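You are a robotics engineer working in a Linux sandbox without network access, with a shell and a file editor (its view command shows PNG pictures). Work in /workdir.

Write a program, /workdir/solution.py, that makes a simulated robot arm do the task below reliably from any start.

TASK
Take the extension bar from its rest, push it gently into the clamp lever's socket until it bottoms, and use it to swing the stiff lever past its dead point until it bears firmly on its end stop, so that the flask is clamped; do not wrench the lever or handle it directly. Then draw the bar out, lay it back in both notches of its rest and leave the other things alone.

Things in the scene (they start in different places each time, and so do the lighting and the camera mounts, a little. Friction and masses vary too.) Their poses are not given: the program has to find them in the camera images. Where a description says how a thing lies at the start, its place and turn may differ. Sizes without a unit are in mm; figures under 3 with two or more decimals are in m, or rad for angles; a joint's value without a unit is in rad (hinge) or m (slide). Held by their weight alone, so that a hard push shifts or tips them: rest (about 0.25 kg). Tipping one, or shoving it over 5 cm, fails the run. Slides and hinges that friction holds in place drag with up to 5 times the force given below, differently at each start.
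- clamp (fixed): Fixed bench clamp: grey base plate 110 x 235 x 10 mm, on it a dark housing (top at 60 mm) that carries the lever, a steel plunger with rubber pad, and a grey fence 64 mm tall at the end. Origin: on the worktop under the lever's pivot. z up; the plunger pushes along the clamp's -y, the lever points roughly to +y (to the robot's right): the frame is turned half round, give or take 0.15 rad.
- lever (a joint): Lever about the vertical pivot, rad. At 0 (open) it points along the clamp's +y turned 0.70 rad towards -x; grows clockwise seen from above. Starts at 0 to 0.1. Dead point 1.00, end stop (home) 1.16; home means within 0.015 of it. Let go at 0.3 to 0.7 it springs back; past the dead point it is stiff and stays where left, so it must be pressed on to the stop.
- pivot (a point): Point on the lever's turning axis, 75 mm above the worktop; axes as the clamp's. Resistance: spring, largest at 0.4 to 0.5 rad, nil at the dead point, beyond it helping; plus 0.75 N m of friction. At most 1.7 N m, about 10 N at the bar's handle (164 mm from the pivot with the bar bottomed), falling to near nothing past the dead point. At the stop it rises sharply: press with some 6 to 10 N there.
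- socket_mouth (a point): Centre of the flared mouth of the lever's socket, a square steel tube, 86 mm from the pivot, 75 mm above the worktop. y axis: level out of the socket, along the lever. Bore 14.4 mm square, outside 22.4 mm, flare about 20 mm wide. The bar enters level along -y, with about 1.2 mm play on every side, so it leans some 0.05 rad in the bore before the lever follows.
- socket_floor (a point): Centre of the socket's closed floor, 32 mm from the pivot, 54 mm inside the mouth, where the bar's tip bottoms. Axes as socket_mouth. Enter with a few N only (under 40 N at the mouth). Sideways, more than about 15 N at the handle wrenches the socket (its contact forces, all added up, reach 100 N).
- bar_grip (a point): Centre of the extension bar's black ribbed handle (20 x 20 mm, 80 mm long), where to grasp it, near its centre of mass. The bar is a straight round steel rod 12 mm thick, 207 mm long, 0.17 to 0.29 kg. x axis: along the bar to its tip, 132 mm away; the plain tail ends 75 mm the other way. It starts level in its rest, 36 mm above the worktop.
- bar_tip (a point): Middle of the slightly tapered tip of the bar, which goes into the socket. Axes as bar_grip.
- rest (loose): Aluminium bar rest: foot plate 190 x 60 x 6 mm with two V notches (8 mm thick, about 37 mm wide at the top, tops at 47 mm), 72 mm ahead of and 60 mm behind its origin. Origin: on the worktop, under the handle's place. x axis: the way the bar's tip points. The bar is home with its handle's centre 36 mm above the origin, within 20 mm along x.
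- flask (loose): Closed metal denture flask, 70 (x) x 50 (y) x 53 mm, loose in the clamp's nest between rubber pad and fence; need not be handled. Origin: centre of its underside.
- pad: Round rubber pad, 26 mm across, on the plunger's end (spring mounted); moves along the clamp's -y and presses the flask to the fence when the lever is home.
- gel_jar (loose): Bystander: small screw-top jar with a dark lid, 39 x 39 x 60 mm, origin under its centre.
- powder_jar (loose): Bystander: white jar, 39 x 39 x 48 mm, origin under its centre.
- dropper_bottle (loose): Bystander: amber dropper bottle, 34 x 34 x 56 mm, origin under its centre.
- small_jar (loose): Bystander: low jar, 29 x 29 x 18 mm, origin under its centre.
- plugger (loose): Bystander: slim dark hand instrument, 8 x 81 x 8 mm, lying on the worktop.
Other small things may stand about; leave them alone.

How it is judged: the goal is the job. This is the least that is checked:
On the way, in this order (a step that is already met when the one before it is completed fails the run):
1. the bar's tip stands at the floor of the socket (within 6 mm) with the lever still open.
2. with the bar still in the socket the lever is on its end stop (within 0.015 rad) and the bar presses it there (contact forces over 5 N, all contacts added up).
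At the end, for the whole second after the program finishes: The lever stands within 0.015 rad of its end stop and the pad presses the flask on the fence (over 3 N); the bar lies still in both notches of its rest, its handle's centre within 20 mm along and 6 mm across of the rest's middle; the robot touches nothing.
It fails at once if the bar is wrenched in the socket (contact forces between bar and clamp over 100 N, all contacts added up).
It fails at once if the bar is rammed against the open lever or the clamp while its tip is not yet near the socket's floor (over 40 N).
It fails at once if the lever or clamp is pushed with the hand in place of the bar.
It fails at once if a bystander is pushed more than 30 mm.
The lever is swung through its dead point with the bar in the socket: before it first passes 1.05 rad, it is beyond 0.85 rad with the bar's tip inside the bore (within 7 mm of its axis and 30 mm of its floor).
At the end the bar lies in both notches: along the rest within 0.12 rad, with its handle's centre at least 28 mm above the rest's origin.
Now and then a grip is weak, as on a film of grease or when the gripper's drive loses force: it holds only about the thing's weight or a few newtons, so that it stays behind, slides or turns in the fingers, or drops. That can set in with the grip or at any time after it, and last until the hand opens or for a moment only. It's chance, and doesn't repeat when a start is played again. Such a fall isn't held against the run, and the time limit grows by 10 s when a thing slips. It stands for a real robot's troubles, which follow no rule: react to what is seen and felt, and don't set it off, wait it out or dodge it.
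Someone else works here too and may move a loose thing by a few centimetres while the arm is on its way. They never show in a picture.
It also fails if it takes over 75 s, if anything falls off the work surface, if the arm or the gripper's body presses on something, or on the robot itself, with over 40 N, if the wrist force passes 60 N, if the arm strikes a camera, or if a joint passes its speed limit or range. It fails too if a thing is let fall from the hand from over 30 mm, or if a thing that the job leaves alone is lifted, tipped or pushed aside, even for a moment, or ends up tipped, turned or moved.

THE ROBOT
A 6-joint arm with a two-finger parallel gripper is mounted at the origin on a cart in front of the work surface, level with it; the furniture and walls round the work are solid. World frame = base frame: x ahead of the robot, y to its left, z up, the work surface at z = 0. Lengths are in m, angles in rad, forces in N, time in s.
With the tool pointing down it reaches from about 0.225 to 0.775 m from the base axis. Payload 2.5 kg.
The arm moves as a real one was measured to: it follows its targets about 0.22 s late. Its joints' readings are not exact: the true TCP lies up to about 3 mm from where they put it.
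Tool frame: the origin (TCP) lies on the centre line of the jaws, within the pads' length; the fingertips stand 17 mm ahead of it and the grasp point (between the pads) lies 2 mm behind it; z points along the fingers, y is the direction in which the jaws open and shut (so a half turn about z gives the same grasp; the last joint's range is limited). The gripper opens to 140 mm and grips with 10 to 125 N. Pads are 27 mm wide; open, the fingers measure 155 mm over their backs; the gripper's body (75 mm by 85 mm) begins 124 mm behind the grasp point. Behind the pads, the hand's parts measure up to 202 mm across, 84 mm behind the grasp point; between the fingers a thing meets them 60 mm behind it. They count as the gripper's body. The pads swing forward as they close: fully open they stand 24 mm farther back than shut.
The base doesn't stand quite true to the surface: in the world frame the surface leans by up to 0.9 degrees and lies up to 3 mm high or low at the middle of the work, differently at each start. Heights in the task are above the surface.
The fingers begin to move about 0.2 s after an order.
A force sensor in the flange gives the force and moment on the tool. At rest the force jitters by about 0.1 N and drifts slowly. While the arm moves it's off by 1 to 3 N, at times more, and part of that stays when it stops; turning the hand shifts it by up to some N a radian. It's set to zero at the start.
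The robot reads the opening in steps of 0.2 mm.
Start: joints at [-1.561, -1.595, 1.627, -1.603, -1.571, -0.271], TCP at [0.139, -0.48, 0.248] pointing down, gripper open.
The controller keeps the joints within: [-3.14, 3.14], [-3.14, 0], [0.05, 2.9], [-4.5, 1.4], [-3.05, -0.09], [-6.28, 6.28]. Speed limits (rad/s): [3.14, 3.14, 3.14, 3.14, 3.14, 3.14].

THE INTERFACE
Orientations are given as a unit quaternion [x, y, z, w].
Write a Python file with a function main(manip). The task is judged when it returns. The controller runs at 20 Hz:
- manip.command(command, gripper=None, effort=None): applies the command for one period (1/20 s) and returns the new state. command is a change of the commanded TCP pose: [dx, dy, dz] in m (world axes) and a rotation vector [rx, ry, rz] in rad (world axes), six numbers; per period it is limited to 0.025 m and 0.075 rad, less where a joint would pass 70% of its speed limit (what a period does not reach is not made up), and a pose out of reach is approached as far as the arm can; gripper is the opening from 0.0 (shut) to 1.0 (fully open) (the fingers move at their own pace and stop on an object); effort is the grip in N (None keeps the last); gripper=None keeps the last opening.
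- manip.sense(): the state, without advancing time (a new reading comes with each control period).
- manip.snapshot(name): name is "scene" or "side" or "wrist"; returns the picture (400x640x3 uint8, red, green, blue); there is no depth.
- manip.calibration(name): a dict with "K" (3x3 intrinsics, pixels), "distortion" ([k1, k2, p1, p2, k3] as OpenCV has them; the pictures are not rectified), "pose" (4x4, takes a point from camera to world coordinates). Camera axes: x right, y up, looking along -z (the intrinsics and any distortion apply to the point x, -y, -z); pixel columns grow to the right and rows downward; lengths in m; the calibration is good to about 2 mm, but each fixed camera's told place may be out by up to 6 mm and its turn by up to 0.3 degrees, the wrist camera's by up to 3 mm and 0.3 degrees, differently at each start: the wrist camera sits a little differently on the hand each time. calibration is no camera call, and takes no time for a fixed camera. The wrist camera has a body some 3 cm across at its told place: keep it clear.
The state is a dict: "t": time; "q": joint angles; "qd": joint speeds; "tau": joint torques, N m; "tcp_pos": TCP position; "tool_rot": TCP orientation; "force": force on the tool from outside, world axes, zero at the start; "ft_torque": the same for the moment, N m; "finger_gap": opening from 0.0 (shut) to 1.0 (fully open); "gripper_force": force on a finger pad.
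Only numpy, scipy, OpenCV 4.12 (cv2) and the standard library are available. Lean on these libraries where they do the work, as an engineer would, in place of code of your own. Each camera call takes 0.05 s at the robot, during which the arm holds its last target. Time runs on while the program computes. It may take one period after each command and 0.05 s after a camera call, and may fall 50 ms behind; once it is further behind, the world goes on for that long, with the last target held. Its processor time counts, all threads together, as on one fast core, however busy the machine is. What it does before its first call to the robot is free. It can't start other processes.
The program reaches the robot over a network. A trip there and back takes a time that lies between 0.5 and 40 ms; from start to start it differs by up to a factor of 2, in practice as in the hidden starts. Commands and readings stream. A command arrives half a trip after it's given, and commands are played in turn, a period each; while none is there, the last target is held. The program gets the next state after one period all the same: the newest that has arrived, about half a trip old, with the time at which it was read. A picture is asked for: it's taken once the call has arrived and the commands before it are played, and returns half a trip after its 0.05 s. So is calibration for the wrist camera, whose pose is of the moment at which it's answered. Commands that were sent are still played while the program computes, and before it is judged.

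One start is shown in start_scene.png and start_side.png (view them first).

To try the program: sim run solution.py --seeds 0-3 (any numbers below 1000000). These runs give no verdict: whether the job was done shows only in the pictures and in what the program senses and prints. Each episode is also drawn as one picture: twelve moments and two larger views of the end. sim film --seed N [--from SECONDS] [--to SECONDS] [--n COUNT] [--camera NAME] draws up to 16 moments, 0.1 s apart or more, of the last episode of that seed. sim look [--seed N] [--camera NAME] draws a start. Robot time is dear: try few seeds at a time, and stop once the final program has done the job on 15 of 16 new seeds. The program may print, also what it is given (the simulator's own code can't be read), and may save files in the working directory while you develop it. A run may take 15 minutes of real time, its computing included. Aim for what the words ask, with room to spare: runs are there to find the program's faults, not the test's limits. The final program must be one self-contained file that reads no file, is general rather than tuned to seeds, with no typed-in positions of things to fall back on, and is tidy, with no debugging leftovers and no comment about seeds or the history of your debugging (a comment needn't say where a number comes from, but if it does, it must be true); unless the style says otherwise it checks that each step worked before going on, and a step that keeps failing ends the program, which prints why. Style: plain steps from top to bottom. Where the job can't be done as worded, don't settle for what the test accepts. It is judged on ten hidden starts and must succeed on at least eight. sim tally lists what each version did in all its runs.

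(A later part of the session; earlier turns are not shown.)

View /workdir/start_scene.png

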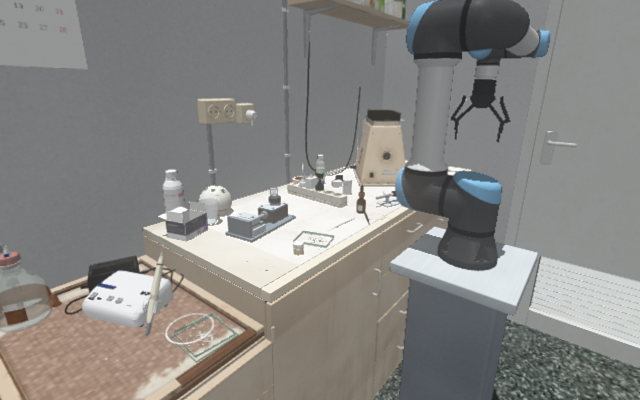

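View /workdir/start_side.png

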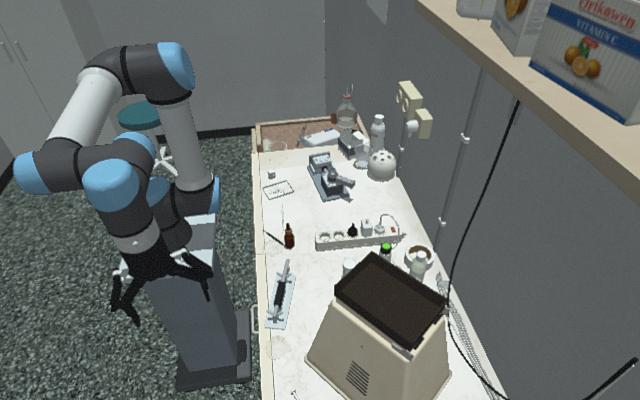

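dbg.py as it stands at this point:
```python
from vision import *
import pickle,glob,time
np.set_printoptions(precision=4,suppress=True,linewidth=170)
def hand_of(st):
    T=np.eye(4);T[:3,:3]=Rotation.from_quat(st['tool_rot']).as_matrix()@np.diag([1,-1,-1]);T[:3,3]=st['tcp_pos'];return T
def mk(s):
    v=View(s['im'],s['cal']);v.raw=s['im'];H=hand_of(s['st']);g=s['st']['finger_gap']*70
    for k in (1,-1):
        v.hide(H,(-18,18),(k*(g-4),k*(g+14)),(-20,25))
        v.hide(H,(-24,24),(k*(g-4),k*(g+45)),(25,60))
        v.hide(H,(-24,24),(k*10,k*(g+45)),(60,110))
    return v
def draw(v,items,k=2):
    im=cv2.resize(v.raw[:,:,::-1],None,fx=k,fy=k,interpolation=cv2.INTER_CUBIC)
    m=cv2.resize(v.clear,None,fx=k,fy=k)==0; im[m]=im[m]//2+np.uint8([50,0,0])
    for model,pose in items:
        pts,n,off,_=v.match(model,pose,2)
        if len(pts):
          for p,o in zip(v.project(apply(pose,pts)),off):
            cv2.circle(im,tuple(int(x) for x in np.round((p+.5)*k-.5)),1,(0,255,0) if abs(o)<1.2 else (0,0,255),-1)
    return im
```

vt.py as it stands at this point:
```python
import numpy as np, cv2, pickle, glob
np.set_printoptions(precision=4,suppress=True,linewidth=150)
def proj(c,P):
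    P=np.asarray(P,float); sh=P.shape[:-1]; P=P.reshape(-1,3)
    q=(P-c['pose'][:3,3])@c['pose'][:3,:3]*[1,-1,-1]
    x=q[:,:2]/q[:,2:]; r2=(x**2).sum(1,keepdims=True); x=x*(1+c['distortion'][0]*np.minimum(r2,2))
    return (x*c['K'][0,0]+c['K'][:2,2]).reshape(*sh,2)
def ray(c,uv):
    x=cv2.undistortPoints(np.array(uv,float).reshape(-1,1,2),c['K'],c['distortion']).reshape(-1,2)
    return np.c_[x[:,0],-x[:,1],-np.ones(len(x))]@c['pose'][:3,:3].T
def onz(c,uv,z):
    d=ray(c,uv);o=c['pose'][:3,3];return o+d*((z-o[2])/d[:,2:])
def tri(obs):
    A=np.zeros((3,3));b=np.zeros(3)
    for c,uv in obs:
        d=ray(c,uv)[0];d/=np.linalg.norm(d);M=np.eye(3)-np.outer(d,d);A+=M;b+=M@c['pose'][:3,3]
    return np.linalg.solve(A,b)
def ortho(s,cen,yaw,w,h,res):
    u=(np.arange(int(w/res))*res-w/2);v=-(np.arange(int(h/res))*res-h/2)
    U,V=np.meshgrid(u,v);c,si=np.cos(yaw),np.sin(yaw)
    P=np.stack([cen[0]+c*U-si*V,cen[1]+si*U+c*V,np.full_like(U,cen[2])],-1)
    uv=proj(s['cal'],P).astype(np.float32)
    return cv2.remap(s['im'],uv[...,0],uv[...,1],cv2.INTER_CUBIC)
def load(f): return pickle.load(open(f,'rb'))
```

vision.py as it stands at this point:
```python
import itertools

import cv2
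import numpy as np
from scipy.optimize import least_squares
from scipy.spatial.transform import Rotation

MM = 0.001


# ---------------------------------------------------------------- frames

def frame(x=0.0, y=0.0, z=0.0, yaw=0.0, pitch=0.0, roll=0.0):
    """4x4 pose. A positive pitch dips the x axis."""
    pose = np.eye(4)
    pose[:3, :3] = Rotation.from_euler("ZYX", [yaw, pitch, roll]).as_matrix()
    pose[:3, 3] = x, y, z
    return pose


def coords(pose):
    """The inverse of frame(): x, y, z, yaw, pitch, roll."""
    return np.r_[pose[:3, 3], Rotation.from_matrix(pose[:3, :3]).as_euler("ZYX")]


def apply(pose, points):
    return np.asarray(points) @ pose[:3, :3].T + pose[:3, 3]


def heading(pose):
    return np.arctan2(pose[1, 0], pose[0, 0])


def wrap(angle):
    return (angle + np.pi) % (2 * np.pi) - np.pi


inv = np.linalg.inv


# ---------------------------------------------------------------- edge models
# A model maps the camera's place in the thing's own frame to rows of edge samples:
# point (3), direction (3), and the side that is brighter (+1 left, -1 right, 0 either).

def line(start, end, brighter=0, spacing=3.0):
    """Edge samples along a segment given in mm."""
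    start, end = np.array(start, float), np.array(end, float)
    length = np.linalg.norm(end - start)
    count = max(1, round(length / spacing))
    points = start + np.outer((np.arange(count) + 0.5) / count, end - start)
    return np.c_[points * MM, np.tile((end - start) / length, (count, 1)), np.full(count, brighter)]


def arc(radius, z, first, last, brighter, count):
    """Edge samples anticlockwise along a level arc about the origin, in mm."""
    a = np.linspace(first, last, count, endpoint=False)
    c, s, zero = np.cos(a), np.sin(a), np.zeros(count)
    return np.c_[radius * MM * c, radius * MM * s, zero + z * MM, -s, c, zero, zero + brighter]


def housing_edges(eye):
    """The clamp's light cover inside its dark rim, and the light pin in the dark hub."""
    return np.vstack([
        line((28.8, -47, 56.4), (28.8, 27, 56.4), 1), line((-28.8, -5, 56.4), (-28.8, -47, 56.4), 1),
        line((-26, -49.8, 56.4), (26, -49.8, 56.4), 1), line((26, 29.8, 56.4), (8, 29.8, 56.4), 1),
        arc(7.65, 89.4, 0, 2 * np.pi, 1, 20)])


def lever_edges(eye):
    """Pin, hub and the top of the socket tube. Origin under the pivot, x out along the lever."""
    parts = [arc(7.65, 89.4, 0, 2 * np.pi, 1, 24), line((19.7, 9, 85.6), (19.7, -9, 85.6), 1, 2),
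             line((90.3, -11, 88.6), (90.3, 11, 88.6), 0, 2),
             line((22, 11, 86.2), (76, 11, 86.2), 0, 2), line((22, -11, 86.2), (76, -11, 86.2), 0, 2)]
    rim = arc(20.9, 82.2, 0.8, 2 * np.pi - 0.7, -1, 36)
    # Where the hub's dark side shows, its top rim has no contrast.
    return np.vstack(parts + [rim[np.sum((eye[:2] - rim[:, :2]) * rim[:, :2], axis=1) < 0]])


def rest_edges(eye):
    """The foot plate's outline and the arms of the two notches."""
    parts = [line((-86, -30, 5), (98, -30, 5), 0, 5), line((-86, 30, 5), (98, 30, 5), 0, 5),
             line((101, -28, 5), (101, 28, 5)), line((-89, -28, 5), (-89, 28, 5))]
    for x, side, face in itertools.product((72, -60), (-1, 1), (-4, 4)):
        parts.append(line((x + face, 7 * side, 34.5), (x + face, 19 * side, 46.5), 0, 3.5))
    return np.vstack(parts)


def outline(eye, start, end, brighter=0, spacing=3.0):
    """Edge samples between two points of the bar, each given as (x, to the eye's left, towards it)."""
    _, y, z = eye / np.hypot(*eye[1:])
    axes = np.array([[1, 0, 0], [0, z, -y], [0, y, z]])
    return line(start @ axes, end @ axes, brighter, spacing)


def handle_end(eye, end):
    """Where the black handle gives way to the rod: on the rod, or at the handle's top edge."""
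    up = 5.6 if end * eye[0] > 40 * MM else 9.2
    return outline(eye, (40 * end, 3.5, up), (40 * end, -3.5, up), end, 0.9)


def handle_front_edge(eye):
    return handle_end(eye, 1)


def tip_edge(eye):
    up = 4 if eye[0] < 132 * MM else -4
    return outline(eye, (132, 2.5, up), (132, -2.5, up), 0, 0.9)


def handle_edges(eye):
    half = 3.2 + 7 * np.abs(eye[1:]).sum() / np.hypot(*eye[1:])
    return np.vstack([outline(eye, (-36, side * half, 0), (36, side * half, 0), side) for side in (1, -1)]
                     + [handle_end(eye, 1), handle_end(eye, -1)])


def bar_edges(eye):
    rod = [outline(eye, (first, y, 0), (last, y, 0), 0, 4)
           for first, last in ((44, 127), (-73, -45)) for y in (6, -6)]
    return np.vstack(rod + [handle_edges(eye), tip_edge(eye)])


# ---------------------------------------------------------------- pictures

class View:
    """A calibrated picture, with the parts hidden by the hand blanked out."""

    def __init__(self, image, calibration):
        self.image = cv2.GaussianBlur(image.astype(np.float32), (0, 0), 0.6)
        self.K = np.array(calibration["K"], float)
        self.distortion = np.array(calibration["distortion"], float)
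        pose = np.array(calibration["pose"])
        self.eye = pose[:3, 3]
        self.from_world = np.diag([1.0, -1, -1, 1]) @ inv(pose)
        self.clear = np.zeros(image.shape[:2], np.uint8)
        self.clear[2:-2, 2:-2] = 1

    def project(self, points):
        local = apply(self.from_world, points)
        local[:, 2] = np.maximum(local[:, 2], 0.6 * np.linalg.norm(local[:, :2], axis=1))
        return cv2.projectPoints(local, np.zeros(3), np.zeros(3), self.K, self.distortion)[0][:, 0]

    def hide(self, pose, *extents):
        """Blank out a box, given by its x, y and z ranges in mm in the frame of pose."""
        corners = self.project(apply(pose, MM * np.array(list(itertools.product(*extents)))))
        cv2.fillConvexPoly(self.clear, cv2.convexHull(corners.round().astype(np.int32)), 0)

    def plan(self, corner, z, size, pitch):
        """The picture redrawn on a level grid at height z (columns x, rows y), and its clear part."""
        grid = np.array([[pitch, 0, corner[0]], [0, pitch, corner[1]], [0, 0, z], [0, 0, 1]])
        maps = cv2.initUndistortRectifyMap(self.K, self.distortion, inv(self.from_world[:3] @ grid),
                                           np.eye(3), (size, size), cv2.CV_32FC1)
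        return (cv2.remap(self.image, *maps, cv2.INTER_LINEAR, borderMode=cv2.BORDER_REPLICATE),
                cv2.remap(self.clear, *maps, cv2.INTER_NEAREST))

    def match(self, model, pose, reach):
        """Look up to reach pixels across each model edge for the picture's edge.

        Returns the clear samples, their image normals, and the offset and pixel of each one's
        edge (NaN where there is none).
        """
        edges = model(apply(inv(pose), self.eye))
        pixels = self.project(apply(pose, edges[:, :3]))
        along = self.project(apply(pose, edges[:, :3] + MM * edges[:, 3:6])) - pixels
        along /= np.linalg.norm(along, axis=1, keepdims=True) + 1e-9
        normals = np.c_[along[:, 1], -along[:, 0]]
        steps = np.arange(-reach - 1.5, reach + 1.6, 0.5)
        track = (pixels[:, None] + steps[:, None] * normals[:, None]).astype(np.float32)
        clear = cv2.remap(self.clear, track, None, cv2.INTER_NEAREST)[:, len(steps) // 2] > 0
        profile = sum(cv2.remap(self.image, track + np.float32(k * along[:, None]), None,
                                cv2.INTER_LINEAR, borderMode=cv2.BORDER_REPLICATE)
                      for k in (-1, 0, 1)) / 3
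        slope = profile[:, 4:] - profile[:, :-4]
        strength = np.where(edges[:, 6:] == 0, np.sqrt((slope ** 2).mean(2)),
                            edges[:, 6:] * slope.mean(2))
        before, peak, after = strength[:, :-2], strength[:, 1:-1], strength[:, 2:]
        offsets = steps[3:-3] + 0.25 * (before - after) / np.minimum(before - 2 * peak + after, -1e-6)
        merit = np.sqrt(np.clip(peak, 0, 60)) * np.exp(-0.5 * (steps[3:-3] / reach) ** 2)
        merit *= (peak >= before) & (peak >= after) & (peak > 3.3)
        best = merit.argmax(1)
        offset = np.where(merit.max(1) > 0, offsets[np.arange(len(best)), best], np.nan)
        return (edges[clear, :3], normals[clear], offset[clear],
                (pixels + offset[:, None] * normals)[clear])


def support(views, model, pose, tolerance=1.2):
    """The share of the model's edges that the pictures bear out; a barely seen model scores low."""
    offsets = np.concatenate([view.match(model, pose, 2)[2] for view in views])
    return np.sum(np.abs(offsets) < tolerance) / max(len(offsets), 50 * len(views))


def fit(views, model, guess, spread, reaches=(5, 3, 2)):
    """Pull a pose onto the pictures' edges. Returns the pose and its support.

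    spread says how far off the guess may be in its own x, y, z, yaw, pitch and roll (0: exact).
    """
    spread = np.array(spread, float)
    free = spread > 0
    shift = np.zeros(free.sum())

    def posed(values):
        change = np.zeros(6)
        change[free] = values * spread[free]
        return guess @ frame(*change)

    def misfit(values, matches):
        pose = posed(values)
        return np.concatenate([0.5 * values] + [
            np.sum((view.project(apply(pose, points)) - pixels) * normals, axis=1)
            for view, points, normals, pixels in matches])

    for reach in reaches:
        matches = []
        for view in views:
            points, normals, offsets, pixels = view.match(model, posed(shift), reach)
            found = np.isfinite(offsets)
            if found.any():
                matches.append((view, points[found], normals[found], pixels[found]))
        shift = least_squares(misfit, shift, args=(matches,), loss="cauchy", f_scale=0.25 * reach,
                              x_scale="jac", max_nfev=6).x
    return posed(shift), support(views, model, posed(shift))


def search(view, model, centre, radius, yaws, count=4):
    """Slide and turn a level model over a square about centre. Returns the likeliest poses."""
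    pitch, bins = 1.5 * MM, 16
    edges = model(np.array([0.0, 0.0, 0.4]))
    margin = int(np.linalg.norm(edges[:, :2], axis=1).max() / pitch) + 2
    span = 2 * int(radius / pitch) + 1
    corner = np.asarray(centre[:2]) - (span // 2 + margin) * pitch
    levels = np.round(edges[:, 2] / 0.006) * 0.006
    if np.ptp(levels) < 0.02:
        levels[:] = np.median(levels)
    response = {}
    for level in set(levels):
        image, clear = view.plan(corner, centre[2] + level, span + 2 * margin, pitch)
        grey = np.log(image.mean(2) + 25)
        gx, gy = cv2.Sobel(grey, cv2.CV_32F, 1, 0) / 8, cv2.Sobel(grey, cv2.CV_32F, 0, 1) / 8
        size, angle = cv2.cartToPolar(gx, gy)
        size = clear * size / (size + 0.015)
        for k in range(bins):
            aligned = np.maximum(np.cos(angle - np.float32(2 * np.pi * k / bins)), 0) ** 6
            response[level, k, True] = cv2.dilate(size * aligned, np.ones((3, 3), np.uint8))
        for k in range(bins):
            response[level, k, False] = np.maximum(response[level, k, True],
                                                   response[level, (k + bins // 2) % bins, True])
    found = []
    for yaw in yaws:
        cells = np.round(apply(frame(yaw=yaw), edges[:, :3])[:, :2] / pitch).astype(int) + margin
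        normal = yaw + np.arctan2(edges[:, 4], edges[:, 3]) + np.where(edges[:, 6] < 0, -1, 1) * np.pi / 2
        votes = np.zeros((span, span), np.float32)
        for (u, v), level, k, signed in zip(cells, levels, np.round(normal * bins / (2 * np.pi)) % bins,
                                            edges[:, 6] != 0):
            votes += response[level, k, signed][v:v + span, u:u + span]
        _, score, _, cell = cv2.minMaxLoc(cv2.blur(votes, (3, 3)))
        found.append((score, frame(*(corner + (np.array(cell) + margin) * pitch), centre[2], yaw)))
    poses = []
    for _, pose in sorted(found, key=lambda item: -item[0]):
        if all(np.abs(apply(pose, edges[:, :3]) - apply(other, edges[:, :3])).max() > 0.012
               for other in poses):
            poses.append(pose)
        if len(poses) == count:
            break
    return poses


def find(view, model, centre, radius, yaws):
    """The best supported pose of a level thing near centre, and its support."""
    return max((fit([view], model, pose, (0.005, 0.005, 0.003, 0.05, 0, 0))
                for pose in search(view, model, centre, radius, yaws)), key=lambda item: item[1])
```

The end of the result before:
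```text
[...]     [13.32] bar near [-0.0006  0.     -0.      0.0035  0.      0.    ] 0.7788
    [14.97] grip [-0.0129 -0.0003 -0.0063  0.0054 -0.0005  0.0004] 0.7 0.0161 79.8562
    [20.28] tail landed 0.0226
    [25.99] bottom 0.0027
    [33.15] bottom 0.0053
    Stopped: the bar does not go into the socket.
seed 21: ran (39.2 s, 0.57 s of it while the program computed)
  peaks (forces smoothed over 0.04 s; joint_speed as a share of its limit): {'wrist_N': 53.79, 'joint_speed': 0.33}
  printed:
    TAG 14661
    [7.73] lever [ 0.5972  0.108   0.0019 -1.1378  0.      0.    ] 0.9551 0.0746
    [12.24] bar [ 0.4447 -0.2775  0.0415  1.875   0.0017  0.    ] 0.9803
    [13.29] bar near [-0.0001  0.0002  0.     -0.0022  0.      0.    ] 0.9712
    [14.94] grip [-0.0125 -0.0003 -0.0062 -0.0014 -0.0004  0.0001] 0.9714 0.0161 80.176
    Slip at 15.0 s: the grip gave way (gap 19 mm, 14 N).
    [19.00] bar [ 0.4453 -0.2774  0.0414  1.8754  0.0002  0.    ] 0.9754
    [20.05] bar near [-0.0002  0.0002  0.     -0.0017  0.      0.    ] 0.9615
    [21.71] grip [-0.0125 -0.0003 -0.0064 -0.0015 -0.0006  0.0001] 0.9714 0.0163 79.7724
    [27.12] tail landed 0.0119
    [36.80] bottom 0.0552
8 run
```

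```bash
cd /workdir; for s in 17 20 21; do awk "/^seed $s:/{f=1;print;next} /^seed /{f=0} f" d/log1.txt | tail -n 16; done; grep drawn d/log1.txt
```

```text
    TAG 90265
    [2.22] search bar [ 0.4669 -0.3447  0.0356  1.3269  0.      0.    ] 0.9286
    [4.64] search clamp [ 0.5912  0.1032  0.0081 -3.0002  0.      0.    ] 1.0
    [7.73] lever [ 0.5903  0.1013  0.006  -0.7872  0.      0.    ] 0.9592 0.0583
    [12.24] bar [ 0.4659 -0.3442  0.0357  1.3245 -0.026   0.    ] 0.9187
    [13.29] bar near [ 0.0001  0.0001  0.     -0.0002  0.      0.    ] 0.8077
    [14.95] grip [-0.0121  0.0003 -0.0063 -0.0024 -0.0004  0.0006] 0.7465 0.0158 79.7761
    [22.38] slide 0.0033 0.208 [-0.0258 -0.0046 -0.4075] 0.006
    [23.38] slide 0.0163 0.208 [-0.2199  0.0258 -0.4411] 0.006
    [24.43] slide 0.0306 0.1034 [-0.5709  0.0777 -1.3252] 0.0059
    [25.53] slide 0.0486 0.0427 [-0.0478  0.1562 -0.466 ] 0.0058
    [26.69] slide 0.0549 0.0333 [-1.4835  0.0928 -0.6618] 0.0058
    [26.95] bottom 0.0554
    [28.25] swing 0.2386 -0.0036 [ -2.1326 -16.0239  -4.705    1.5679  -0.1827] 0.0537 0.0158
    [29.30] swing 0.4773 -0.003 [ -0.0759 -42.3627 -14.9563   6.5984   2.0003] 0.0537 0.0158
    Stopped: the lever does not swing as it should.
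  printed:
    TAG 92893
    [2.17] search bar [ 0.3902 -0.3246  0.0385  1.4657  0.      0.    ] 0.8571
    [4.62] search clamp [0.5993 0.1219 0.0035 2.9122 0.     0.    ] 1.0
    [7.61] lever [ 0.5996  0.1215  0.0029 -1.153   0.      0.    ] 0.9472 0.0548
    [12.21] bar [ 0.3925 -0.3259  0.0419  1.4601  0.0757  0.    ] 0.835
    [13.32] bar near [-0.0006  0.     -0.      0.0035  0.      0.    ] 0.7788
    [14.97] grip [-0.0129 -0.0003 -0.0063  0.0054 -0.0005  0.0004] 0.7 0.0161 79.8562
    [20.28] tail landed 0.0226
    [24.78] slide 0.0021 0.208 [-4.4179  0.5245 -2.5174] 0.0028
    [25.78] slide 0.0025 0.208 [-5.0259  0.5366 -3.1009] 0.002
    [25.99] bottom 0.0027
    [31.75] slide 0.0033 0.208 [-1.6958 -0.2975 -1.3426] 0.0017
    [32.75] slide 0.0047 0.208 [-4.6203 -0.3769 -3.2621] 0.0009
    [33.15] bottom 0.0053
    Stopped: the bar does not go into the socket.
    [7.73] lever [ 0.5972  0.108   0.0019 -1.1378  0.      0.    ] 0.9551 0.0746
    [12.24] bar [ 0.4447 -0.2775  0.0415  1.875   0.0017  0.    ] 0.9803
    [13.29] bar near [-0.0001  0.0002  0.     -0.0022  0.      0.    ] 0.9712
    [14.94] grip [-0.0125 -0.0003 -0.0062 -0.0014 -0.0004  0.0001] 0.9714 0.0161 80.176
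    Slip at 15.0 s: the grip gave way (gap 19 mm, 14 N).
    [19.00] bar [ 0.4453 -0.2774  0.0414  1.8754  0.0002  0.    ] 0.9754
    [20.05] bar near [-0.0002  0.0002  0.     -0.0017  0.      0.    ] 0.9615
    [21.71] grip [-0.0125 -0.0003 -0.0064 -0.0015 -0.0006  0.0001] 0.9714 0.0163 79.7724
    [27.12] tail landed 0.0119
    [31.68] slide 0.0033 0.208 [ 0.1232 -0.0378 -0.3294] 0.0019
    [32.67] slide 0.0163 0.208 [-0.6256  0.7021 -0.1496] 0.0019
    [33.67] slide 0.0252 0.1534 [-2.9445  0.994  -1.9299] 0.0018
    [34.73] slide 0.0395 0.0638 [-0.6306  0.0915 -1.2193] 0.0017
    [35.89] slide 0.0522 0.037 [-0.2696  0.0394 -0.5331] 0.0017
    [36.80] bottom 0.0552
    Stopped: the lever does not swing as it should.
seed 14 drawn, picture: /workdir/pics/film_41_14.png
seed 15 drawn, picture: /workdir/pics/film_41_15.png
seed 16 drawn, picture: /workdir/pics/film_41_16.png
seed 17 drawn, picture: /workdir/pics/film_41_17.png
seed 18 drawn, picture: /workdir/pics/film_41_18.png
seed 19 drawn, picture: /workdir/pics/film_41_19.png
seed 20 drawn, picture: /workdir/pics/film_41_20.png
seed 21 drawn, picture: /workdir/pics/film_41_21.png
```

```bash
cd /workdir; cat >> dbg.py <<'E'
def run(tag):
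    R=pickle.load(open(f'd/r_{tag}.pkl','rb'));c,st=R['cal'];mount=inv(hand_of(st))@c['pose']
    for s in R['shots']: s['cal']=dict(c,pose=hand_of(s['st'])@mount)
    return R
def shot(R,t):
    s=[s for s in R['shots'] if s['st']['t']<=t+.001][-1];v=mk(s);v.hand=hand_of(s['st']);return v
def mark(R,n): return [m for m in R['marks'] if m[1][0]==n]
E
cat > t5.py <<'E'
from dbg import *
R=run(92893);t,m=mark(R,'bar')[0];b=frame(*m[1]);V=[shot(R,t-.6),shot(R,t)]
row1=[draw(V[0],[(bar_edges,b)],3)[:900,1100:1400],draw(V[1],[(bar_edges,b)],3)[:900,740:1040]]
for tag in (9588,82956,13380):
    R=run(tag);t,m=mark(R,'sight lever')[1];v=shot(R,t);S=v.hand@frame(.152,0,-.0757-.006-.003,np.pi);S=frame(*coords(S)[:4]);l=frame(*mark(R,'lever')[0][1][1]);S[2,3]=l[2,3]
    p,sc=fit([v],lever_edges,S,(0.002, 0.003, 0, 0.03, 0, 0), (7, 4, 2));print(coords(inv(S)@p),sc)
    row1.append(draw(v,[(lever_edges,p)],5)[:900,1250:1700])
cv2.imwrite('d/m.png',np.hstack(row1))
E
python3 t5.py
```

View /workdir/d/m.png

```text
[-0.0022  0.0017  0.     -0.0055  0.      0.    ] 0.8153846153846154
[-0.0025  0.      0.     -0.0081  0.      0.    ] 0.8769230769230769
[-0.004  -0.0017  0.     -0.0068  0.      0.    ] 0.9538461538461539
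```

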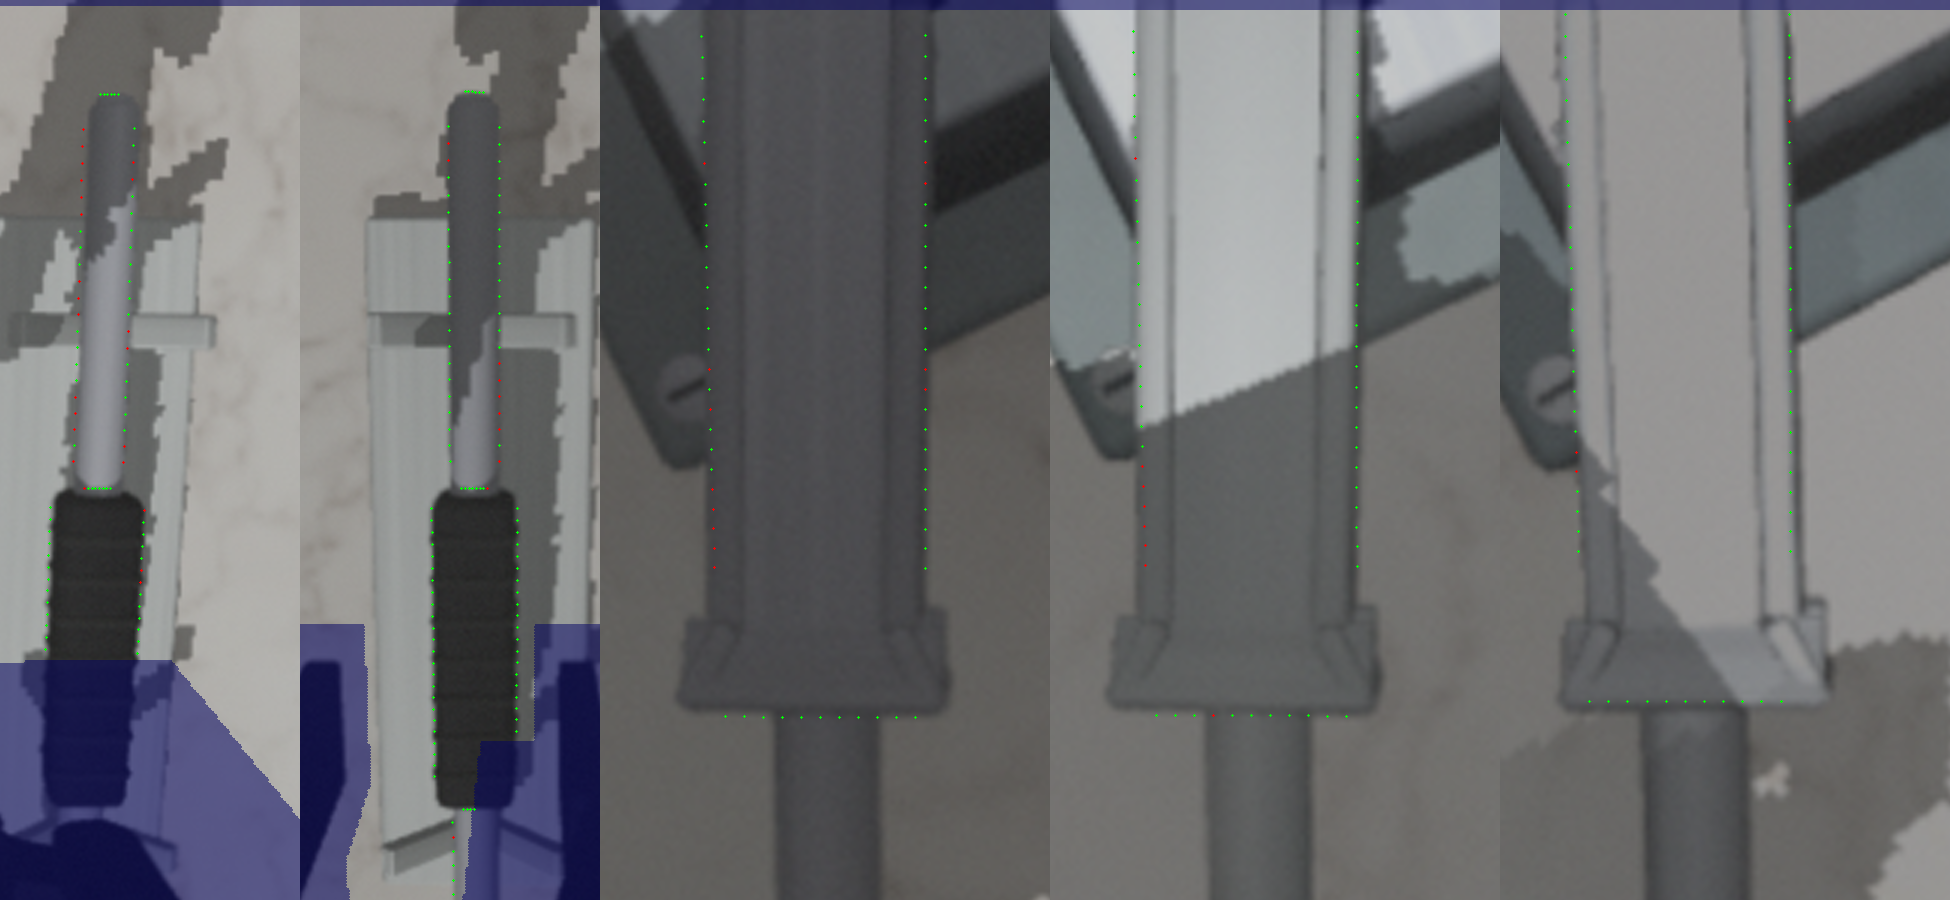

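```bash
cd /workdir; python3 - <<'E'
s=open('vision.py').read()
s=s.replace("self.image = cv2.GaussianBlur(image.astype(np.float32), (0, 0), 0.6)","self.light = cv2.GaussianBlur(np.float32(image) ** np.float32(GAMMA), (0, 0), 0.6)")
s=s.replace("cv2.remap(self.image,","cv2.remap(self.light,").replace("MM = 0.001\n","MM = 0.001\nGAMMA = 2.2     # edges are located in linear light, where blur does not shift them\n")
s=s.replace("np.log(image.mean(2) + 25)","np.log(image.mean(2) ** (1 / GAMMA) + 25)")
s=s.replace("""                            edges[:, 6:] * slope.mean(2))
        before, peak, after = strength[:, :-2], strength[:, 1:-1], strength[:, 2:]
""","""                            edges[:, 6:] * slope.mean(2))
        before, peak, after = strength[:, :-2], strength[:, 1:-1], strength[:, 2:]
        contrast = peak / (GAMMA * (profile[:, 3:-3].mean(2) ** (1 / GAMMA) + 2) ** (GAMMA - 1))
""").replace("np.sqrt(np.clip(peak, 0, 60))","np.sqrt(np.clip(contrast, 0, 60))").replace("peak > 3.3","contrast > 3.3")
open('vision.py','w').write(s)
E
cat > t6.py <<'E'
from dbg import *
import vision
Rs=[run(f[4:-4]) for f in sorted(glob.glob('d/r_*.pkl'))]
for G in (1.0,1.6,2.2):
  vision.GAMMA=G;rows=[]
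  for R in Rs:
    t,m=mark(R,'bar')[0];b=frame(*m[1][:4]);V=[shot(R,t-.6),shot(R,t)]
    b1,s1=fit(V,bar_edges,b,(0.005, 0.005, 0.02, 0.05, 0.1, 0), (8, 5, 3, 2))
    b2,s2=fit(V,bar_edges,b,(0.005, 0.005, 0.02, 0.05, 0, 0), (5, 3, 2))
    b3,s3=fit(V[1:],bar_edges,b,(0.005, 0.005, 0.02, 0.05, 0, 0), (5, 3, 2))
    b4,s4=fit(V,lambda e:np.vstack([handle_edges(e),tip_edge(e)]),b,(0.005, 0.005, 0.02, 0.05, 0, 0), (5, 3, 2))
    t,m=mark(R,'lever')[0];l=frame(*m[1]);V=[shot(R,t-.7),shot(R,t)]
    h,sh=fit(V,housing_edges,l@frame(yaw=-np.pi/2-.7+m[3]),(.005,.005,.01,.05,0,0));l2,sl=fit(V,lever_edges,l,(.002,.002,.003,.05,0,0))
    r=[coords(b1)[4],b2[2,3]*1e3,(b3[2,3]-b2[2,3])*1e3,(b4[2,3]-b2[2,3])*1e3,s2,(l2[2,3]-l[2,3])*1e3,(h[2,3]-l2[2,3])*1e3,sl,wrap(np.pi/2+.7-heading(inv(h)@l2))-m[3]]
    ms=mark(R,'sight lever')
    for k in (0,1):
      if len(ms)>1:
        v=shot(R,ms[k][0]);S=frame(*coords(v.hand@frame(.152,0,-.0757-.006-.003,np.pi+(0.08 if k==0 else 0)))[:4]);S[2,3]=l[2,3]
        S=max((S@frame(0,y) for y in np.arange(-.006,.006,.001)),key=lambda p:support([v],lever_edges,p))
        p,sc=fit([v],lever_edges,S,(0.002, 0.003, 0, 0.03, 0, 0), (7, 4, 2));r.append(wrap(np.pi/2+.7-heading(inv(h)@p)))
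      else: r.append(np.nan)
    rows.append(r)
  rows=np.array(rows);print(G);print(rows);print(np.nanmean(rows,0));print(np.nanstd(rows,0))
E
python3 t6.py
```

```text
1.0
[[-0.0169 32.5502 -0.5341 -0.2368  0.9745 -0.0015  0.0692  0.9593  0.0001  1.1343  1.1825]
 [ 0.0004 41.3918 -0.2242  0.0265  0.9797  0.0013  0.0174  0.9551 -0.         nan     nan]
 [-0.0021 43.6498 -0.0334  0.0966  0.9215  0.001  -0.5913  0.9633 -0.      1.1718  1.1725]
 [-0.0085 33.9991 -0.4831 -0.1153  0.9119 -0.0026  0.3778  0.9714 -0.      1.1504  1.1445]
 [-0.0059 39.5026 -0.127   0.7513  0.8842  0.0149 -0.1927  0.9469 -0.0002  1.1611  1.1617]
 [-0.0268 34.4317 -0.0015 -0.2048  0.8622  0.0063 -0.5003  0.9265 -0.      1.1577  1.1569]
 [-0.028  35.3954 -1.6916 -0.1936  0.8782 -0.0056  0.1986  0.9469  0.      1.1358  1.1372]
 [-0.0287 37.5384 -2.2361  0.1409  0.89   -0.0026  0.3628  0.9592  0.         nan     nan]
 [ 0.081  39.9573 -0.4972  0.378   0.772  -0.0118 -0.2172  0.9472  0.0002     nan     nan]
 [ 0.0116 37.6859 -0.1826  0.4746  0.9793  0.0086 -0.5581  0.9472  0.0001  1.139   1.1402]]
[-0.0024 37.6102 -0.6011  0.1117  0.9053  0.0008 -0.1034  0.9523  0.      1.15    1.1565]
[0.0306 3.3694 0.7152 0.3141 0.0609 0.0072 0.3475 0.0117 0.0001 0.0133 0.0158]
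1.6
[[-0.0104 32.5218 -0.2077 -0.2517  0.949   0.1497 -0.2229  0.9593  0.0013  1.1347  1.1843]
 [ 0.0056 41.5117 -0.0002  0.1367  0.9645  0.2274 -0.4108  0.9551  0.0025     nan     nan]
 [ 0.0016 43.6934 -0.045   0.0167  0.9215  0.2095 -0.9582  0.9551  0.0001  1.1758  1.1714]
 [-0.0041 34.1011  1.7381 -0.0419  0.8964  0.1842  0.0309  0.951   0.0027  1.1498  1.1452]
 [ 0.0049 39.5728 -0.0373  0.433   0.8789  0.2144 -0.6887  0.9347 -0.0009  1.1603  1.1605]
 [-0.0182 34.2226 -0.4603 -0.3835  0.8274  0.2285 -0.9125  0.9224  0.001   1.1594  1.1576]
 [-0.0248 35.3983 -1.0601 -0.1427  0.8832  0.1679 -0.1144  0.9347  0.0017  1.1358  1.1373]
 [-0.015  37.4862 -1.775   0.0944  0.87    0.2191  0.1105  0.951   0.0029     nan     nan]
 [ 0.0837 40.1173 -0.3746  0.5292  0.7254  0.0395 -0.3476  0.9512  0.0017     nan     nan]
 [ 0.0162 37.7715  0.0296  0.6052  0.9741  0.0681 -0.7872  0.939   0.0004  1.1387  1.1378]]
[ 0.004  37.6397 -0.2192  0.0995  0.889   0.1708 -0.4301  0.9454  0.0013  1.1506  1.1563]
[0.0291 3.4201 0.8494 0.3155 0.0698 0.0638 0.3689 0.0113 0.0012 0.0142 0.0163]
2.2
[[-0.0043 32.5597 -0.5161 -0.3736  0.9235  0.3075 -0.5627  0.9593  0.0019  1.1348  1.1862]
 [ 0.008  41.7005  0.0874  0.1399  0.9492  0.452  -0.812   0.9388  0.0042     nan     nan]
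 [ 0.0085 43.7674 -0.0258 -0.0074  0.9162  0.3607 -1.2773  0.9551  0.0004  1.1755  1.1736]
 [-0.0025 34.111   1.7726  0.0296  0.9067  0.3654 -0.2848  0.951   0.0044  1.1478  1.1438]
 [ 0.0113 39.6143  0.0193  0.3226  0.8737  0.4062 -1.1371  0.9306 -0.0014  1.1602  1.1595]
 [-0.0087 34.2678 -0.4835 -0.174   0.8173  0.442  -1.3118  0.9102  0.002   1.1601  1.159 ]
 [-0.0208 35.631  -0.6594 -0.2858  0.8629  0.3169 -0.4552  0.9347  0.0026  1.1352  1.1485]
 [-0.0069 37.3419 -1.3311  0.0795  0.85    0.4528 -0.2992  0.9429  0.004      nan     nan]
 [ 0.0882 40.3049 -0.2107  1.6753  0.6891  0.1525 -0.519   0.9472  0.0033     nan     nan]
 [ 0.021  37.8237  0.175   0.6471  0.9689  0.164  -1.0693  0.935   0.0008  1.1391  1.1368]]
[ 0.0094 37.7122 -0.1172  0.2053  0.8758  0.342  -0.7729  0.9405  0.0022  1.1504  1.1582]
[0.0286 3.4464 0.7613 0.5645 0.0762 0.1043 0.3794 0.0135 0.0018 0.0143 0.016 ]
```

```bash
cd /workdir; python3 - <<'E'
s=open('vision.py').read()
s=s.replace("self.light = cv2.GaussianBlur(np.float32(image) ** np.float32(GAMMA), (0, 0), 0.6)","self.image = cv2.GaussianBlur(np.float32(image), (0, 0), 0.6)")
s=s.replace("self.light","self.image").replace("GAMMA = 2.2     # edges are located in linear light, where blur does not shift them\n","")
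s=s.replace("np.log(image.mean(2) ** (1 / GAMMA) + 25)","np.log(image.mean(2) + 25)")
s=s.replace("        contrast = peak / (GAMMA * (profile[:, 3:-3].mean(2) ** (1 / GAMMA) + 2) ** (GAMMA - 1))\n","").replace("clip(contrast,","clip(peak,").replace("contrast > 3.3","peak > 3.3")
open('vision.py','w').write(s)
E
cat > e5.py <<'E'
def main(m):
    arm=Arm(m)
    arm.step(arm.target, OPEN_GAP)
    bar = search_bench(arm, bar_edges, HOME[2, 3], [(0.345, y, 0.0) for y in (-0.31, -0.15)],np.pi / 2 + np.arange(-0.9, 0.9, 0.05), "bar")
    for x,z in ((.6,.28),(.62,.19),(.70,.19)):
        arm.move(frame(x,-.21,z,np.pi/2));arm.look()
    clamp = survey_clamp(arm)
    arm.move(raised(arm.target, 0.17), settle=False)
    arm.move(raised(bar, 0.17) @ frame(0.05, 0.07), settle=False)
    bar = reach_for_bar(arm, bar);close_on(arm, bar);insert_bar(arm, clamp)
    arm.wait(.1,0,125)
    lean=0
    for ang,dep in ((.25,.0535),(.25,.024),(.6,.024),(.6,.0535),(.8,.0535)):
      while True:
        spacing=clamp.depth-.0115
        along, _, up, torque = arm.load(apply(clamp.lever, [0, 0, BORE_HEIGHT]))
        _, across, _, twist = arm.load(apply(clamp.lever, [.078+.9*(spacing-.009), 0, BORE_HEIGHT]))
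        ft=-arm.load(apply(clamp.lever, [.078, 0, BORE_HEIGHT]))[3]/spacing
        if len(_R.log)%5==0: D(clamp.angle,clamp.depth,lean,np.array([along,across,up,torque,twist]),'ft',-ft,arm.gap,arm.state['gripper_force'])
        if len(_R.log)%20==0: arm.look()
        if abs(across)>40: return
        left=np.array([ang-clamp.angle,dep-clamp.depth]);T=np.linalg.norm(left/[.15,.012])
        if T<.01:break
        go=left*min(1,PERIOD*np.clip(1.5-abs(twist)/spacing/10,.1,1)/T)
        clamp.depth+=go[1];clamp.tilt=play(clamp.depth)-.022
        lean+=.15*PERIOD*dead_band(twist,.02)
        clamp.lever = clamp.lever @ frame(z=0.35 * MM * PERIOD * dead_band(up, 1.5), yaw=-go[0])
        H=clamp.bar()@inv(arm.grip);H=frame(*(coords(H)+[0,0,0,lean,0,0]))
        arm.step(H)
    arm.look()
E
cat head.py vision.py robot.py job.py e5.py rec.py > x5.py; sim run x5.py --seeds 16 | grep -v slide
```

```text
seed 16: ran (46.46 s, 0.77 s of it while the program computed)
  peaks (forces smoothed over 0.04 s; joint_speed as a share of its limit): {'wrist_N': 52.26, 'joint_speed': 0.37}
  printed:
    TAG 19393
    [2.16] search bar [ 0.3966 -0.3566  0.0421  1.3929  0.      0.    ] 0.8175
    [9.07] search clamp [0.5798 0.1868 0.0041 3.0307 0.     0.    ] 1.0
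    [11.99] lever [ 0.5813  0.1865  0.0046 -0.9857  0.      0.    ] 0.9633 0.0011
    [16.75] bar [ 0.3994 -0.36    0.0449  1.3775  0.0417  0.    ] 0.7868
    [17.75] bar near [ 0.0002  0.0002  0.     -0.0053  0.      0.    ] 0.8571
    [19.40] grip [-0.012   0.0004 -0.0063 -0.004  -0.0004  0.0006] 0.7324 0.016 79.7424
    [24.75] tip off [-0.0122  0.0004 -0.0079 -0.0046 -0.0099  0.0006] 0.9155 0.8592
    [26.26] tip off [-0.0121  0.0004 -0.0078 -0.005  -0.012   0.0006] 0.8732 0.7887
    [32.12] bottom 0.0555
    [32.77] 0.0311 0.0539 -0.0001 [-1.2391 -0.28    1.25    0.0056 -0.0273] ft -0.4332 0.0135 128.8
    [33.02] 0.0686 0.0539 -0.0016 [-1.0635 -6.5893 -0.4432  0.5412 -0.1746] ft 0.5768 0.0135 128.8205
    [33.33] 0.1004 0.0538 -0.011 [ -0.7621 -13.2522  -2.7397   1.1945  -0.241 ] ft 3.7339 0.0135 128.8287
    [33.58] 0.1373 0.0537 -0.0159 [ -0.9229 -11.6155  -1.0875   1.2472  -0.0096] ft 8.0254 0.0135 128.7392
    [33.83] 0.1748 0.0536 -0.0142 [ -0.1501 -11.1323  -1.4876   1.3328   0.13  ] ft 10.9857 0.0135 128.7357
    [34.08] 0.2123 0.0536 -0.0101 [  0.2651 -12.7631  -1.4506   1.4755   0.0989] ft 11.3942 0.0135 128.7419
    [34.38] 0.2498 0.0535 -0.0082 [  0.8253 -14.3226  -1.8691   1.5822   0.0396] ft 11.08 0.0135 128.7218
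    [34.38] 0.2498 0.0535 -0.0082 [  0.8253 -14.3226  -1.8691   1.5822   0.0396] ft 11.08 0.0135 128.7218
    [34.63] 0.2498 0.0505 -0.0071 [  6.8759 -15.1729  -2.3656   1.6402   0.0469] ft 11.7084 0.0135 128.7332
    [34.88] 0.2498 0.0475 -0.0064 [ 20.3026 -15.8697  -2.7638   1.6657   0.0388] ft 11.8124 0.0135 128.8051
    [35.13] 0.2499 0.0445 -0.0069 [ 11.8917 -14.1104   0.4288   1.3162  -0.091 ] ft 6.4899 0.0135 129.1283
    [35.43] 0.2499 0.0415 -0.0108 [  9.0874 -12.7977  -0.0997   1.1035  -0.1397] ft 3.4251 0.0135 129.1868
    [35.68] 0.2499 0.0385 -0.0148 [  6.3973 -10.643    0.3722   0.9023  -0.1046] ft 2.5387 0.0135 129.1004
    [35.93] 0.2499 0.0355 -0.0177 [ 5.0127 -8.9928  0.6839  0.7463 -0.0813] ft 1.7016 0.0135 129.126
    [36.18] 0.2499 0.0325 -0.0194 [ 4.3835 -7.7652  1.0036  0.6569 -0.0375] ft 2.2364 0.0135 129.1091
    [36.48] 0.25 0.0295 -0.0198 [ 4.2782 -6.8055  0.9688  0.5703 -0.0208] ft 1.9349 0.0135 129.0895
    [36.73] 0.25 0.0265 -0.0198 [ 4.1107 -6.3523  1.4455  0.5367  0.0023] ft 2.4612 0.0135 129.0788
    [36.98] 0.2575 0.0241 -0.0198 [ 4.3128 -6.0507  1.2276  0.4868 -0.0068] ft 1.0192 0.0135 129.1779
    [37.23] 0.295 0.0241 -0.0194 [  7.3703 -10.9406   0.0802   0.947    0.0661] ft 8.0326 0.0135 129.3462
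    [37.54] 0.3197 0.0241 -0.0161 [  9.6459 -19.6396  -2.0857   1.7347   0.1401] ft 16.1628 0.0135 130.119
    [37.79] 0.3368 0.0241 -0.012 [ 10.0372 -20.5907  -2.5899   1.7798   0.1083] ft 13.8794 0.0135 130.3064
    [38.04] 0.3591 0.0241 -0.0084 [ 10.0608 -21.3881  -2.3973   1.8606   0.13  ] ft 15.7917 0.0135 130.4597
    [38.29] 0.3799 0.0241 -0.0047 [ 10.1584 -22.1168  -2.3241   1.8986   0.112 ] ft 14.5303 0.0135 130.6224
    [38.59] 0.403 0.0241 -0.0013 [ 10.3446 -22.9571  -2.2743   1.9772   0.1261] ft 15.8567 0.0135 130.8001
    [38.84] 0.4262 0.024 0.0021 [ 10.285  -23.6283  -2.0922   2.0155   0.1148] ft 15.1093 0.0135 130.9649
    [39.09] 0.4507 0.024 0.0053 [ 10.1311 -24.2199  -1.5861   2.0582   0.113 ] ft 15.1004 0.0135 131.1159
    [39.34] 0.4752 0.024 0.0085 [ 10.3816 -24.843   -1.9189   2.112    0.1196] ft 15.7778 0.0135 131.2567
    [39.64] 0.5001 0.024 0.0117 [ 10.2794 -25.3179  -1.569    2.1209   0.0926] ft 13.7262 0.0135 131.3997
    [39.89] 0.5257 0.024 0.0148 [ 10.7487 -25.7462  -2.4063   2.1771   0.1189] ft 15.9216 0.0135 131.5102
    [40.14] 0.548 0.024 0.0183 [ 10.6317 -26.2641  -1.9159   2.2138   0.1153] ft 15.7539 0.0135 131.6553
    [40.39] 0.5739 0.024 0.0213 [ 10.4609 -26.5676  -1.5886   2.2099   0.0913] ft 13.8959 0.0135 131.7713
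    [40.69] 0.6 0.024 0.0243 [ 10.558  -26.7146  -1.5095   2.2239   0.0952] ft 14.2291 0.0135 131.86
    [40.69] 0.6 0.024 0.0243 [ 10.558  -26.7146  -1.5095   2.2239   0.0952] ft 14.2291 0.0135 131.86
    [40.94] 0.6 0.0268 0.0256 [  5.4065 -26.4742  -1.1145   2.2245   0.0228] ft 11.2761 0.0135 131.8788
    [41.19] 0.6 0.0298 0.0256 [ -8.8225 -25.6176   2.1256   2.1641  -0.0694] ft 8.0603 0.0135 131.7146
    [41.44] 0.6 0.0328 0.0228 [-16.6072 -25.3283   3.0583   2.1725  -0.1202] ft 7.7394 0.0135 131.4023
    [41.75] 0.6 0.0354 0.0181 [-17.2297 -25.2216   1.8528   2.1663  -0.1726] ft 7.126 0.0135 131.1188
    [42.00] 0.6 0.0375 0.0115 [-15.7216 -24.4317   1.5087   2.0782  -0.2264] ft 5.8362 0.0135 130.7921
    [42.25] 0.6 0.0393 0.0031 [-16.6205 -22.8673   1.7397   1.9429  -0.2434] ft 5.2522 0.0135 130.386
    [42.50] 0.6 0.0413 -0.005 [-18.9286 -20.6748   2.2044   1.7992  -0.2042] ft 6.1597 0.0135 129.9646
    [42.80] 0.6 0.0441 -0.0108 [-23.3604 -18.3076   2.511    1.6459  -0.1566] ft 7.0296 0.0135 129.5465
    [43.05] 0.6 0.0471 -0.0147 [-30.9017 -16.7223   3.2209   1.6209  -0.0462] ft 9.7056 0.0135 129.3114
    [43.30] 0.6 0.0501 -0.0151 [-39.6646 -15.7529   3.9039   1.6142   0.0299] ft 11.2348 0.0135 129.189
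    [43.55] 0.6 0.0531 -0.014 [-47.7782 -15.5717   4.0624   1.6618   0.0743] ft 12.2294 0.0135 129.1055
    [43.85] 0.63 0.0535 -0.0093 [-52.2855 -17.8979   3.4047   2.1294   0.1531] ft 16.6151 0.0135 128.9717
    [44.10] 0.6675 0.0535 -0.0077 [-54.0059 -19.2284   2.407    2.155   -0.0301] ft 13.6226 0.0135 128.9645
    [44.35] 0.705 0.0535 -0.0084 [-53.6528 -18.9344   3.5039   2.1426  -0.0201] ft 13.7079 0.0135 129.0551
    [44.60] 0.7425 0.0535 -0.0083 [-54.8771 -18.269    4.2023   2.1181   0.0258] ft 14.3348 0.0135 129.0375
    [44.90] 0.78 0.0535 -0.0071 [-53.7182 -17.9968   3.2115   2.0997   0.0461] ft 14.5692 0.0135 129.0483
seed 16 drawn, picture: /workdir/pics/film_42_16.png
1 run
```

```bash
cd /workdir; cat > t7.py <<'E'
from dbg import *
import vt
R=run(19393);S=R['shots']
l=frame(*mark(R,'lever')[0][1][1]);a0=mark(R,'lever')[0][1][3]
ms=[m for m in R['marks'] if not isinstance(m[1][0],str)]
for s in S:
    t=s['st']['t']
    if t<32.5: continue
    v=shot(R,t);m=min(ms,key=lambda m:abs(m[0]-(t-.25)))[1]
    g=max((l@frame(yaw=-a) for a in np.arange(-.1,.9,.01)),key=lambda p:support([v],lever_edges,p,2))
    p,sc=fit([v],lever_edges,g,(0.002, 0.003, 0, 0.03, 0, 0), (7, 4, 2))
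    print(round(t,1),np.array([m[0],m[1],m[2],m[3][3]]),'lever',round(a0-heading(inv(l)@p),3),coords(inv(l)@p)[:2],round(sc,2))
cv2.imwrite('d/m.png',np.vstack([np.hstack([cv2.resize((255*(s['im'][60:280,u:u+200,::-1]/255)**.7).astype(np.uint8),None,fx=3,fy=3,interpolation=cv2.INTER_CUBIC) for s,u in zip(S[1:4],(300,290,210))])]))
E
python3 t7.py
```

View /workdir/d/m.png

```text
33.1 [ 0.0311  0.0539 -0.0001  0.0056] lever 0.015 [ 0.0005 -0.0001] 0.94
34.1 [ 0.1748  0.0536 -0.0142  1.3328] lever 0.13 [-0.0009 -0.0005] 0.92
35.2 [ 0.2498  0.0475 -0.0064  1.6657] lever 0.15 [ 0.0002 -0.0023] 0.82
36.2 [ 0.2499  0.0355 -0.0177  0.7463] lever 0.154 [ 0.0006 -0.002 ] 0.84
37.3 [ 0.2575  0.0241 -0.0198  0.4868] lever 0.197 [-0.     -0.0005] 0.72
38.3 [ 0.3591  0.0241 -0.0084  1.8606] lever 0.216 [-0.0006 -0.0031] 0.68
39.4 [0.4507 0.024  0.0053 2.0582] lever 0.323 [-0.0006 -0.0023] 0.74
40.4 [0.548  0.024  0.0183 2.2138] lever 0.422 [-0.001  -0.0027] 0.76
41.5 [0.6    0.0298 0.0256 2.1641] lever 0.463 [-0.002  -0.0025] 0.76
42.5 [0.6    0.0393 0.0031 1.9429] lever 0.474 [-0.0015 -0.0019] 0.96
43.6 [ 0.6     0.0501 -0.0151  1.6142] lever 0.496 [-0.0018 -0.0007] 0.84
44.6 [ 0.705   0.0535 -0.0084  2.1426] lever 0.586 [-0.0022 -0.0018] 0.91
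45.1 [ 0.78    0.0535 -0.0071  2.0997] lever 0.632 [-0.0027 -0.0025] 0.95
```

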